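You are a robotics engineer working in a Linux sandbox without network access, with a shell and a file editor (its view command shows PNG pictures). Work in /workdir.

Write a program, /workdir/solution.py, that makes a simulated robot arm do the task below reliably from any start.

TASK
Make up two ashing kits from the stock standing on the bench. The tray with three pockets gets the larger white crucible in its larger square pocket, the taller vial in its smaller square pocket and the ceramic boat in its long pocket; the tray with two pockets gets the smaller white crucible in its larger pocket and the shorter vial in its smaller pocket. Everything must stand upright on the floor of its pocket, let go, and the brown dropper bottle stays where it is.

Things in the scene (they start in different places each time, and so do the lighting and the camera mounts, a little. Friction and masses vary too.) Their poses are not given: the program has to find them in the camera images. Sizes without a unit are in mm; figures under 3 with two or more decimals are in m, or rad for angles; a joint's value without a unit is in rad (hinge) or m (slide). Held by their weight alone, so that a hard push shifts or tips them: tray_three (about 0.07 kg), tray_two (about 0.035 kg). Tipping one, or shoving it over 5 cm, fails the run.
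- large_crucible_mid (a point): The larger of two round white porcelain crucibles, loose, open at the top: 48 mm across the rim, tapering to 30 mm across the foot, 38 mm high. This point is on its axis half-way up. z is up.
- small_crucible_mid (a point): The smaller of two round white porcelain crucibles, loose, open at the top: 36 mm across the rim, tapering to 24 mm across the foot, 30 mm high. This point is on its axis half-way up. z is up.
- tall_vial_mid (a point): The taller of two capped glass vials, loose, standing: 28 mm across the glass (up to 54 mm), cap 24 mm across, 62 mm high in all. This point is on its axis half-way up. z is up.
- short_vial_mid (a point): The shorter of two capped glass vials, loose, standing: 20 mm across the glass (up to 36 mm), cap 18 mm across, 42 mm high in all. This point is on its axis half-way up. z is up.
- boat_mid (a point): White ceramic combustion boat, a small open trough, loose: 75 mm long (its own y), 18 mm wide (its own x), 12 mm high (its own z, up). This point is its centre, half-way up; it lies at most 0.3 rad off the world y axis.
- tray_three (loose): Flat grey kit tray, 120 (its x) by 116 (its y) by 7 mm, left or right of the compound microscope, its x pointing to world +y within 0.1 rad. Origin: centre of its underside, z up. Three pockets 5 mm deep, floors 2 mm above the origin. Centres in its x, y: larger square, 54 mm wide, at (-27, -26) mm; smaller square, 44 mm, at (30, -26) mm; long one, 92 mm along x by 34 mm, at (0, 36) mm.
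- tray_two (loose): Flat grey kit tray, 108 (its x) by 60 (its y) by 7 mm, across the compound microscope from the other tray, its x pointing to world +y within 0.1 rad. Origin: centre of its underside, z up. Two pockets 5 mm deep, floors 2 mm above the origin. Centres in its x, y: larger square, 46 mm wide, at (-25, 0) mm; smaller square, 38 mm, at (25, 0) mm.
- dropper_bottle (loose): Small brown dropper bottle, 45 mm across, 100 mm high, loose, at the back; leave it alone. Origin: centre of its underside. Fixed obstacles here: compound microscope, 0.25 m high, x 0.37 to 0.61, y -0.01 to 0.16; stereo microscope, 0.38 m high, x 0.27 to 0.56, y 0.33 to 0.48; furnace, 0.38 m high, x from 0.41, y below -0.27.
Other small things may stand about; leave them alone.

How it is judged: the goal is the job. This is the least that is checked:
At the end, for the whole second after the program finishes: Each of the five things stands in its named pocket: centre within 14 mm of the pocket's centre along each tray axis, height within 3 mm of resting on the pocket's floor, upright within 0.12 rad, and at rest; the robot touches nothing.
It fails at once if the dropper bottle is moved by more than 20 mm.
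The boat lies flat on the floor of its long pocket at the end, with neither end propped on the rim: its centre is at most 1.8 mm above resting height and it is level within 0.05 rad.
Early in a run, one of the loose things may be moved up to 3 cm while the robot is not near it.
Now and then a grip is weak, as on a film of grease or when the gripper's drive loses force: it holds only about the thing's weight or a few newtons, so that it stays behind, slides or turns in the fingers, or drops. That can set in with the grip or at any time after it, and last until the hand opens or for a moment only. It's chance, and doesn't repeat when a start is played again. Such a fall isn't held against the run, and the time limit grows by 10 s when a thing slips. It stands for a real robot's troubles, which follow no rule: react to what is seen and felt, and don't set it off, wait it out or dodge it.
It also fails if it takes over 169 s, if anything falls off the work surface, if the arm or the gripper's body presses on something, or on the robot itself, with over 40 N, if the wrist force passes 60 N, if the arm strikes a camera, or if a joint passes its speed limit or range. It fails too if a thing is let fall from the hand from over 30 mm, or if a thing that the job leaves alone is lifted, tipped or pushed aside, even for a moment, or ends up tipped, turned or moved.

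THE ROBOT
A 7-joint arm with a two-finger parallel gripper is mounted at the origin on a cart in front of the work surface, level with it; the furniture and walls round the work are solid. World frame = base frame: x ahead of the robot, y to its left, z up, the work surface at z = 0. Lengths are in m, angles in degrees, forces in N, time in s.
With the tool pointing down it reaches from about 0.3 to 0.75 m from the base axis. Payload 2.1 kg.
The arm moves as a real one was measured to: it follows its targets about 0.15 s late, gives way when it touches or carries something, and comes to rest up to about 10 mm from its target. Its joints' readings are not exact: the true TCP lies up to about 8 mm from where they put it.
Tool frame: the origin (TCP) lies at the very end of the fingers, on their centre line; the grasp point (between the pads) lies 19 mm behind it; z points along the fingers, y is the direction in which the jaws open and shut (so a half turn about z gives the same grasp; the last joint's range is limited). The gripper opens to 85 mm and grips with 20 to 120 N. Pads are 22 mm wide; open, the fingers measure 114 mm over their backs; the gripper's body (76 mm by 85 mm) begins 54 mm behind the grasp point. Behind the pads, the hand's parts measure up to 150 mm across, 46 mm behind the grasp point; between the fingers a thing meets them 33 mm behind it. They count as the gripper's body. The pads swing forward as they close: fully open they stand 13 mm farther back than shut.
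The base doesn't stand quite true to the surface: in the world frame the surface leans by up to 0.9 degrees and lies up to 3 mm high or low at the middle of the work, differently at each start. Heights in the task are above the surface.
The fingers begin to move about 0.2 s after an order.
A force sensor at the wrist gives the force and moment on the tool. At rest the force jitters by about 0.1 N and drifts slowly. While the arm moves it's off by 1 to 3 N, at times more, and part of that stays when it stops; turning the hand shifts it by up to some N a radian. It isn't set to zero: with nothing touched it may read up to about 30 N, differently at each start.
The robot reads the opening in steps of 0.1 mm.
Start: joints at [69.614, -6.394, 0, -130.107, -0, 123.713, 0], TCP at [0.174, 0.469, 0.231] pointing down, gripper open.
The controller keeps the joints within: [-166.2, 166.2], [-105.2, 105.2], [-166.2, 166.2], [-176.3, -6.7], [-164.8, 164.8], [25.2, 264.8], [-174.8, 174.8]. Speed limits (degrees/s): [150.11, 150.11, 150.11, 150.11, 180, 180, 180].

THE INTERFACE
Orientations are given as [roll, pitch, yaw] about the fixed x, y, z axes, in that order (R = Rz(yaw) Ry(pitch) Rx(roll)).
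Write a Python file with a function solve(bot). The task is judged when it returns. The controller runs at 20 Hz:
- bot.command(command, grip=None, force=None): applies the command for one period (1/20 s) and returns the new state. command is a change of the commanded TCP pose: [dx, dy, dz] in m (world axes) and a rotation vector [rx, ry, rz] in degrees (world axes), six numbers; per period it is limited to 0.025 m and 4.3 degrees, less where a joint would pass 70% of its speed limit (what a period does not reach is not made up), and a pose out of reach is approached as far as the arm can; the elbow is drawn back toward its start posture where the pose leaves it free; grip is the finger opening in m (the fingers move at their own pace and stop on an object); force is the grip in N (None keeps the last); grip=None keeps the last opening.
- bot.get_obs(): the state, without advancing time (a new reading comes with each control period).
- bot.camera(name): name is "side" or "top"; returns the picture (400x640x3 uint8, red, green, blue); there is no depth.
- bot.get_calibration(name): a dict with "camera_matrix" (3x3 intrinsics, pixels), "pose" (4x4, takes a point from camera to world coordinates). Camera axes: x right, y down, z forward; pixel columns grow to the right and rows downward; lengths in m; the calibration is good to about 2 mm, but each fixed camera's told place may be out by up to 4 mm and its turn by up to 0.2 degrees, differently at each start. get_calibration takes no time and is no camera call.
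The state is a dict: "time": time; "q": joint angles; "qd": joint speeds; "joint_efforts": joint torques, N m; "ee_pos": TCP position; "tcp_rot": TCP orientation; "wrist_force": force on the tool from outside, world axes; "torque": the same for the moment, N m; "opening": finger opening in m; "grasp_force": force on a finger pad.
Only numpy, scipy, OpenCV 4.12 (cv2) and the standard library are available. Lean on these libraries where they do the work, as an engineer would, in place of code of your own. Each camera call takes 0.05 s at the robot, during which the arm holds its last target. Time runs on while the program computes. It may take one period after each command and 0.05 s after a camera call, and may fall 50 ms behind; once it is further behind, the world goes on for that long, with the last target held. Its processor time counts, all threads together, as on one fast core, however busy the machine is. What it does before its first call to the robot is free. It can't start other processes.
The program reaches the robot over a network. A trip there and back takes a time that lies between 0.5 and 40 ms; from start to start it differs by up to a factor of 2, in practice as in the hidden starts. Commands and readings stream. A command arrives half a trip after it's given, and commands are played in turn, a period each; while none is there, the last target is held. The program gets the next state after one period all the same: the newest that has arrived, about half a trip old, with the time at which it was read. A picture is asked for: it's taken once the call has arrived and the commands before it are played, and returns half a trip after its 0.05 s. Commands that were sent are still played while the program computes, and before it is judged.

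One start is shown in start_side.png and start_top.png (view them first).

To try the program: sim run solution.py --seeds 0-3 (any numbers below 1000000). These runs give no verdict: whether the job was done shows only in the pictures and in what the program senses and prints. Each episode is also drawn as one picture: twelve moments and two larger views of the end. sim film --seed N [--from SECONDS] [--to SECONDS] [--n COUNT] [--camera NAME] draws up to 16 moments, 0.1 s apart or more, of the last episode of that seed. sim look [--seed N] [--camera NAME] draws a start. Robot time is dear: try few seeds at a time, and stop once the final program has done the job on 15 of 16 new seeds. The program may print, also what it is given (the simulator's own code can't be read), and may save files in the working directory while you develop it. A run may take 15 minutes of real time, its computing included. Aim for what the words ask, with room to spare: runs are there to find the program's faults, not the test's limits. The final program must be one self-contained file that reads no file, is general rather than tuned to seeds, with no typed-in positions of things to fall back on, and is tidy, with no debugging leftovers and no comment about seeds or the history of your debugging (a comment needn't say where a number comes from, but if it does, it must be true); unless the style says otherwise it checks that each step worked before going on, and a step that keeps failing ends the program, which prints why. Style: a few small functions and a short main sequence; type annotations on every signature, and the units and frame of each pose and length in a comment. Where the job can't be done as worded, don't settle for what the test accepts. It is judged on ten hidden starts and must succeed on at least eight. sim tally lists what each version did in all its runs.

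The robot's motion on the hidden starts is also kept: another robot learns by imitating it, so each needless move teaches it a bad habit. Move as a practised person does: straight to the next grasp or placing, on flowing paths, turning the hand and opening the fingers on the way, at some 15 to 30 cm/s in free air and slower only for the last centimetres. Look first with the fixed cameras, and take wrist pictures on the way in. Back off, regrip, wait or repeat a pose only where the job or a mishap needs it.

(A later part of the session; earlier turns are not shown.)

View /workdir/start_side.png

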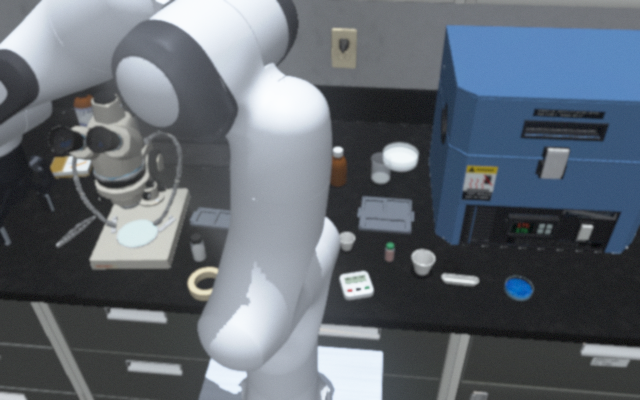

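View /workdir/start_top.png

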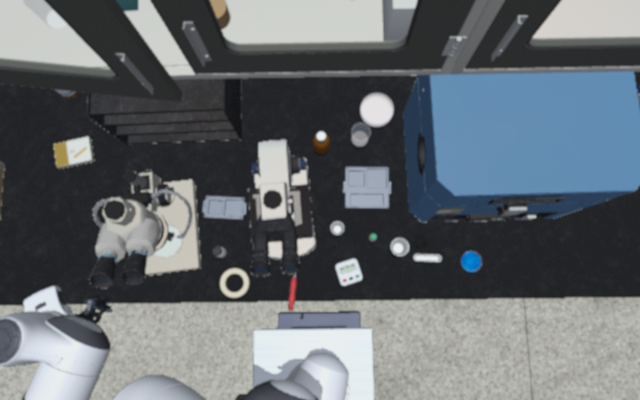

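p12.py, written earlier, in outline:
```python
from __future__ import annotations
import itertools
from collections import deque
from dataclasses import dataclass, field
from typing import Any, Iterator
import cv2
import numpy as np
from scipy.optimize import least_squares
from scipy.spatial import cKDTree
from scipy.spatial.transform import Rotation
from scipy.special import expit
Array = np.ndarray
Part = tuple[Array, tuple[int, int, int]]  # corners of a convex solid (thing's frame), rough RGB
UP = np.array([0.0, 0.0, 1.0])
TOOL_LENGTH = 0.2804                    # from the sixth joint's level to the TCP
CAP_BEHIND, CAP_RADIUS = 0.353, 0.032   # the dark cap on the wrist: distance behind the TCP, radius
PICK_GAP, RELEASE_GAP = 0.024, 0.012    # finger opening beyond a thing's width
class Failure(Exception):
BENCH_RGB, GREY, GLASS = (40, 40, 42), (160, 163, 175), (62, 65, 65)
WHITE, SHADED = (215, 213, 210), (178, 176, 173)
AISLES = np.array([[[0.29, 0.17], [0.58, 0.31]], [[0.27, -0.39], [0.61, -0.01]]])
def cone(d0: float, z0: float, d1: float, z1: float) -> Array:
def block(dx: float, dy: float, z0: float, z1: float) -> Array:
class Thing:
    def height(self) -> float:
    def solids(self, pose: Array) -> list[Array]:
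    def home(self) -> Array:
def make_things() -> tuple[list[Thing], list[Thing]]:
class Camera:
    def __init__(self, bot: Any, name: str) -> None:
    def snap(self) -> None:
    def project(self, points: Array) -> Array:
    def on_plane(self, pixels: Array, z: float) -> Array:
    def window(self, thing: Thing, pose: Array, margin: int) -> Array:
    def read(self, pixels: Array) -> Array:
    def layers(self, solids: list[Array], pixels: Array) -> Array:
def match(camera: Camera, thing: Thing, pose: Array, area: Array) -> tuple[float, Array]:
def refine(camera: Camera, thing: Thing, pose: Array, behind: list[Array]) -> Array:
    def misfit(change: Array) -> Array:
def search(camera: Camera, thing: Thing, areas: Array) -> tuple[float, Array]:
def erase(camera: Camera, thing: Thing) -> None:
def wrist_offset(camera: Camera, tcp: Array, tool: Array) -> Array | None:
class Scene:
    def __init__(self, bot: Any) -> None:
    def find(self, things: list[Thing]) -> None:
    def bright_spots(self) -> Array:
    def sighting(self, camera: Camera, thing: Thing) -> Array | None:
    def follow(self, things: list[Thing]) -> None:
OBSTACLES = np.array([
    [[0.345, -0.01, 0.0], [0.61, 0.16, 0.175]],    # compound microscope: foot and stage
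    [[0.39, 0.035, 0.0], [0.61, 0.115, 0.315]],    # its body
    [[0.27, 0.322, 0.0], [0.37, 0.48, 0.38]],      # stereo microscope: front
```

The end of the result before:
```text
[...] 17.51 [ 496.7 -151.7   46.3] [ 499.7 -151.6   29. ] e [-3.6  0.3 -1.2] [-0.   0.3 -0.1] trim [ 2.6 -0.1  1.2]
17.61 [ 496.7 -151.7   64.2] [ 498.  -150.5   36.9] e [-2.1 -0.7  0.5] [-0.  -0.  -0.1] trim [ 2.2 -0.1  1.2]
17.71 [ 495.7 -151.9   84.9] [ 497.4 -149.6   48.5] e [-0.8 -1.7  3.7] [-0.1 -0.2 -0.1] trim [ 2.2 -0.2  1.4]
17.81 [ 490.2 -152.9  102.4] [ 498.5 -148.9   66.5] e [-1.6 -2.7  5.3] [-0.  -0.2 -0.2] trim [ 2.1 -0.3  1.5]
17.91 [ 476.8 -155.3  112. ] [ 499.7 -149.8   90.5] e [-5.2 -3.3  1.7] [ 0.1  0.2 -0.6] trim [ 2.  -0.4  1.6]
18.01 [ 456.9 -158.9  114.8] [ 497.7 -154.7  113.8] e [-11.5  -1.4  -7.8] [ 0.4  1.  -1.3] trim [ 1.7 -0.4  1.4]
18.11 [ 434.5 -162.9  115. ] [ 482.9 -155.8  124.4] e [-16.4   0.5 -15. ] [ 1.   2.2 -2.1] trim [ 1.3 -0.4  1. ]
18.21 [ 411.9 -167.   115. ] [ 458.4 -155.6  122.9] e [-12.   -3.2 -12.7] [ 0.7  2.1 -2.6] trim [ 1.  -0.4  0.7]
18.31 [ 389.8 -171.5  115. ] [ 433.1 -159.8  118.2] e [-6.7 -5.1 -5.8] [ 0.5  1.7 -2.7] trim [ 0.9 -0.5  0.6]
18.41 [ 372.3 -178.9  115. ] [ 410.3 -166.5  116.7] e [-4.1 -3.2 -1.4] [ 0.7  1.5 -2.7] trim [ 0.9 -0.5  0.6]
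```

```bash
cd /workdir; cat p1.py p2.py > p12.py; cat > seat.py <<'E'
import pickle,sys
from p12 import *
np.set_printoptions(precision=1,suppress=True,linewidth=200)
class B:
    def __init__(s,d): s.d=d;s.p={p[0]:p[1] for p in d['pics'][1::-1]}
    def get_calibration(s,n): return s.d['cal'][n]
    def camera(s,n): return s.p[n]
rows=[]
for s in sys.argv[1:]:
    d=pickle.load(open(f'data/rec_{s}.pkl','rb'));sc=Scene(B(d));top=sc.top;top.picture=[p for p in d['pics'] if p[0]=='top'][-1][1].astype('f4');row=[]
    for tr in sc.trays:
        p=refine(top,tr,tr.pose,[]);print(s,tr.name,(p-tr.pose)*1000);tr.pose=p
        c=top.project(tr.pose[:3]).round().astype(int)-[32,32];im=cv2.resize(top.picture[c[1]:c[1]+64,c[0]:c[0]+64,::-1].astype('u1'),None,fx=8,fy=8,interpolation=cv2.INTER_CUBIC);im0=im.copy()
        for t in sc.stock:
            if t.tray is tr:
                p=refine(top,t,t.home(),tr.solids(tr.pose));print('    ',t.name,(p-t.home())*1000)
                for so in t.solids(p): cv2.polylines(im,[cv2.convexHull(((top.project(so)-c+.5)*8*16-8).astype('i4'))],True,(0,0,255),1,cv2.LINE_AA,4)
        row+=[im0,im]
    rows.append(np.hstack(row))
cv2.imwrite('m.png',np.vstack(rows))
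E
python3 seat.py 1 2 3; python3 - <<'E'
import pickle,numpy as np
d=pickle.load(open('data/rec_2.pkl','rb'));F=np.array([l[2]['wrist_force'] for l in d['log']]);F-=F[0];n=np.linalg.norm(F,axis=1)
for i in np.where(n>5)[0]: o=d['log'][i][2];print(round(o['time'],2),F[i].round(1),(np.array(o['ee_pos'])*1000).round(),o['opening'])
E
```

View /workdir/m.png

```text
1 three-pocket tray [ 1.4  0.5  0.  -4.4]
     large crucible [-6.1 -1.3  0.   0. ]
     boat [-1.2 -0.1  0.  -7.3]
     tall vial [4.7 2.4 0.  0. ]
1 two-pocket tray [-2.7  0.7  0.  56.7]
     small crucible [-11.2   1.3   0.    0. ]
     short vial [6.  8.8 0.  0. ]
2 three-pocket tray [0.2 0.  0.  3.7]
     large crucible [-1.1  5.6  0.   0. ]
     boat [-2.1  0.8  0.  28.5]
     tall vial [-2.9 -4.6  0.   0. ]
2 two-pocket tray [-0.  0.  0.  0.]
     small crucible [-1.5 -6.8  0.   0. ]
     short vial [-0.6 -5.1  0.   0. ]
3 three-pocket tray [-0.4  0.   0.   4. ]
     large crucible [-2.7 -6.6  0.   0. ]
     boat [ -3.6  -0.5   0.  -17. ]
     tall vial [-1.8  2.8  0.   0. ]
3 two-pocket tray [-0.   0.   0.  -0.1]
     small crucible [-3.4 -1.6  0.   0. ]
     short vial [-2.2  0.3  0.   0. ]
12.94 [-10.4  -0.4  22.5] [ 416. -135.    0.] 0.042028
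12.99 [-5.3  1.3 12.9] [ 416. -135.    0.] 0.042028
13.04 [-5.2  1.3 13.2] [ 416. -135.    0.] 0.042028
13.09 [-5.1  1.6 13.3] [ 416. -135.    0.] 0.042028
13.14 [-4.7  1.7  8.5] [ 416. -136.    1.] 0.042028
16.58 [-2.7  0.8  8.7] [ 495. -152.   15.] 0.015827
16.78 [-1.5 -0.   6.1] [ 498. -152.   15.] 0.015827
16.83 [-1.5  0.1  7.6] [ 498. -152.   15.] 0.015827
26.07 [-5.2 -1.7 19.5] [496. 291.  25.] 0.018221
26.17 [-0.8 -0.8  6.9] [497. 292.  25.] 0.018221
36.03 [-4.   0.2 16.3] [ 561. -130.   30.] 0.026467
36.08 [-2.   0.4  9.2] [ 562. -131.   30.] 0.026467
36.13 [-1.8  0.6  9.9] [ 563. -131.   30.] 0.026467
39.58 [-1.6 -0.4  5.5] [427. -63.  15.] 0.032984
44.88 [-1.8 -0.6  6.1] [499. 238.  22.] 0.032851000000000005
44.93 [-1.8 -0.7  6.5] [499. 238.  22.] 0.032851000000000005
```

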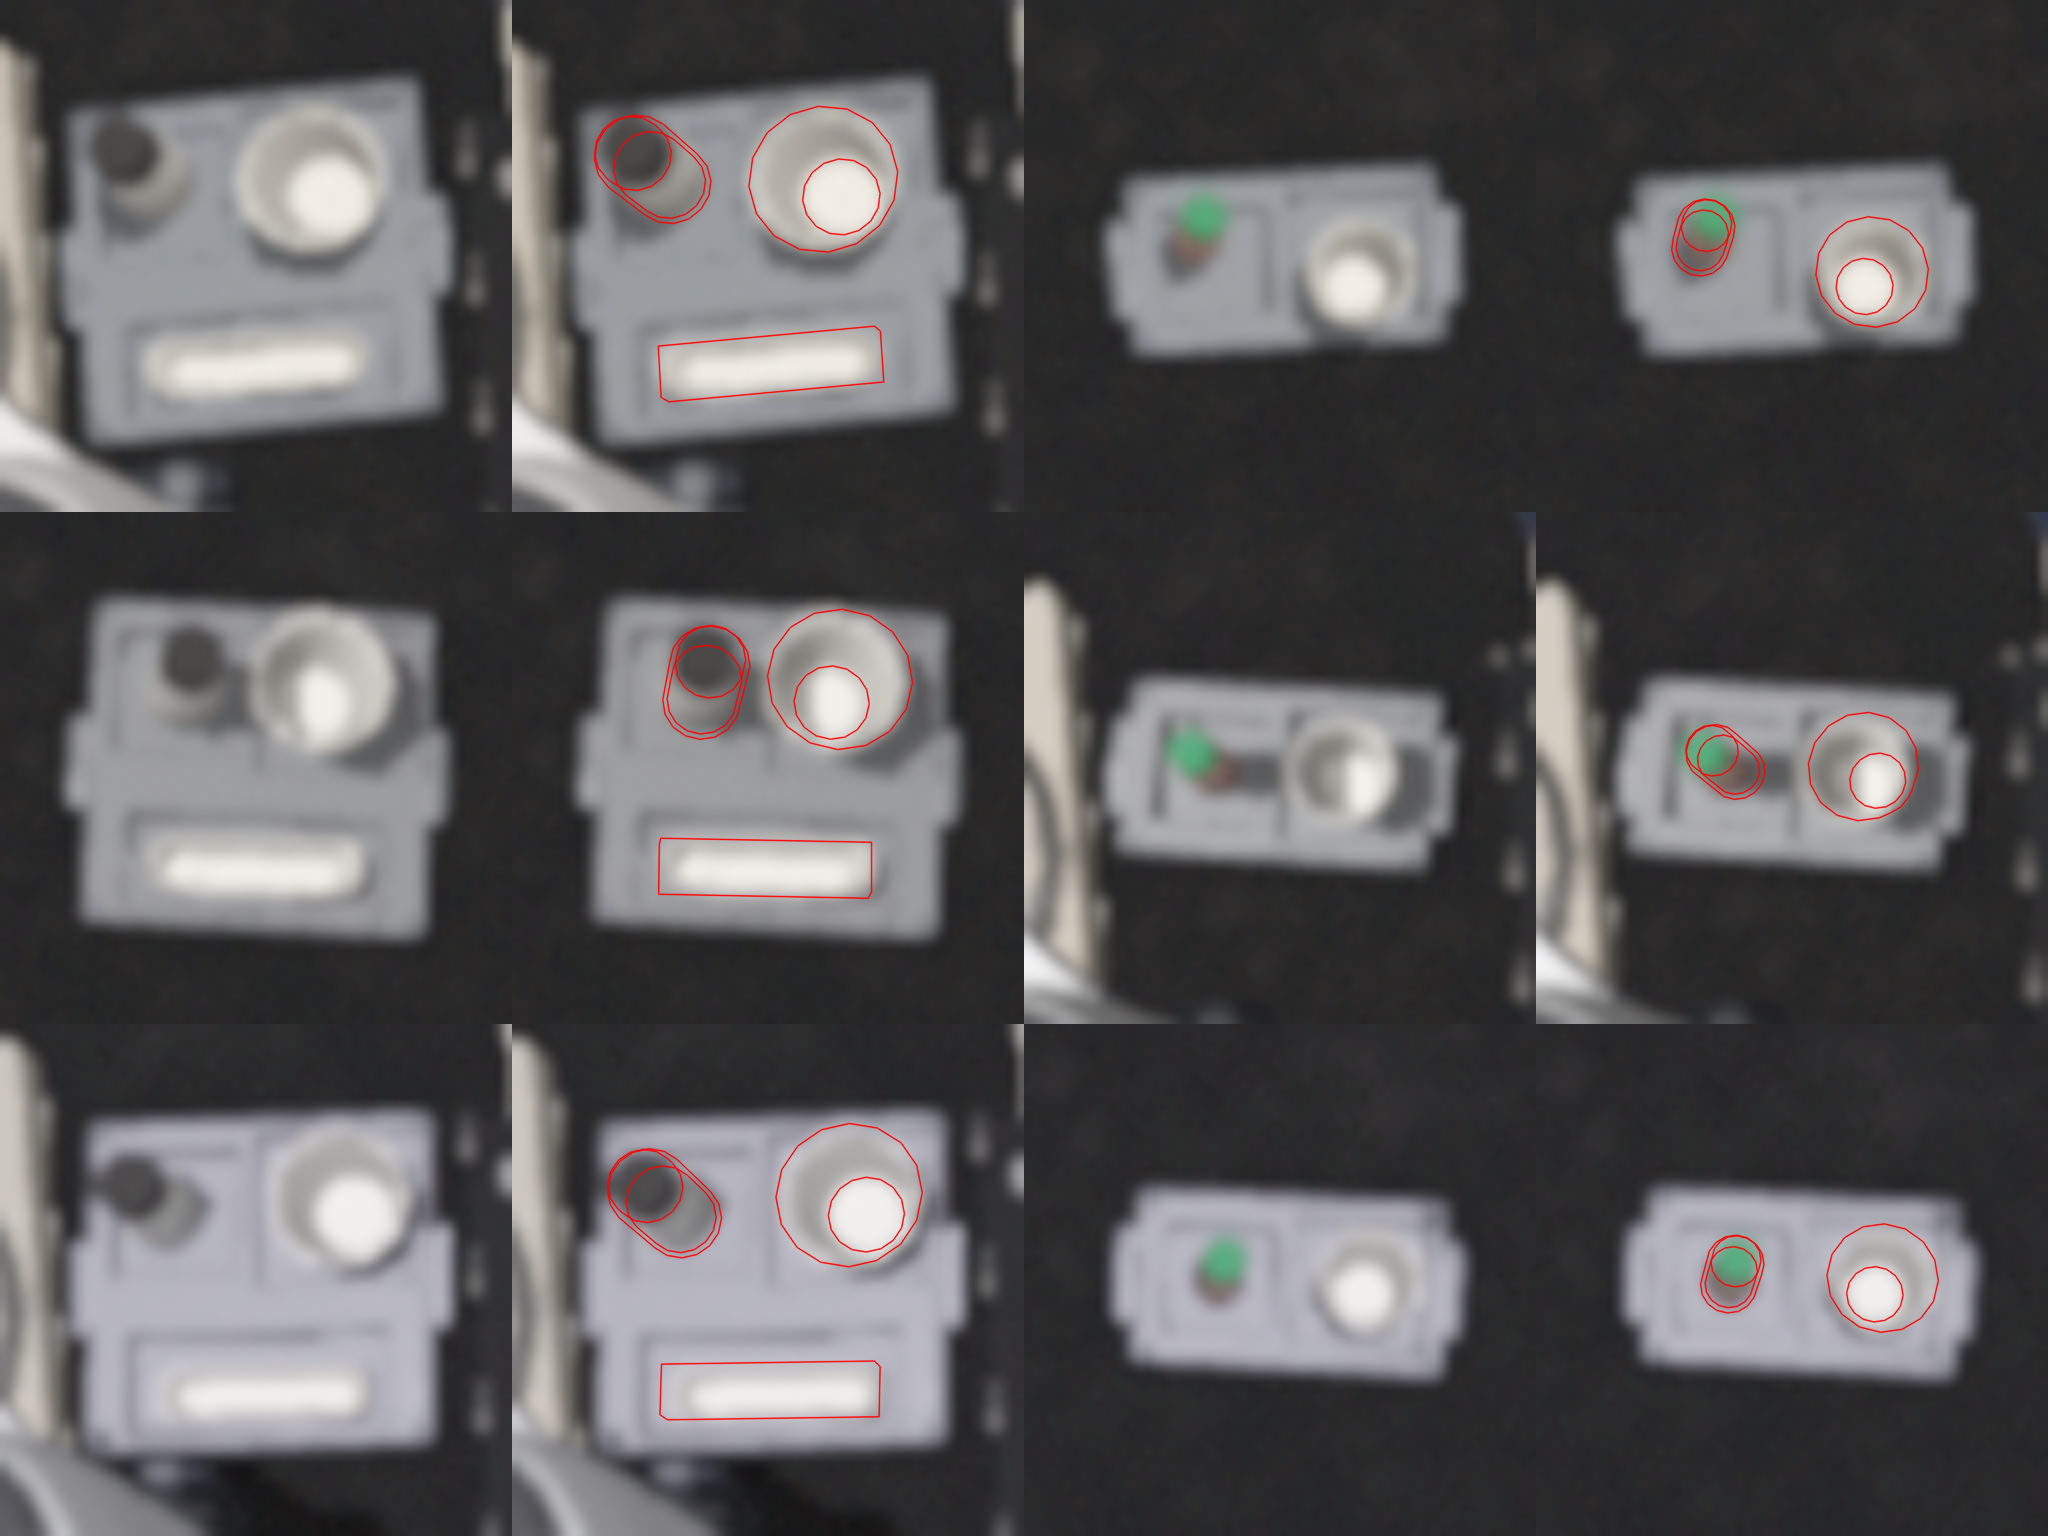

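```bash
cd /workdir; python3 - <<'E'
s=open('seat.py').read()
s=s.replace("row+=[im0,im]","""f=top.picture[c[1]:c[1]+64,c[0]:c[0]+64];l=np.log(f+10);ch=np.dstack([l[...,2]-l[...,0],l[...,1]-l[...,0],l[...,0]-l[...,2]]);ch-=np.median(ch[22:42,16:48],(0,1));row+=[im0,cv2.resize((128+ch*900).clip(0,255).astype('u1'),None,fx=8,fy=8,interpolation=cv2.INTER_CUBIC)]""")
open('seat2.py','w').write(s)
E
python3 seat2.py 1 2 3 >/dev/null
```

View /workdir/m.png

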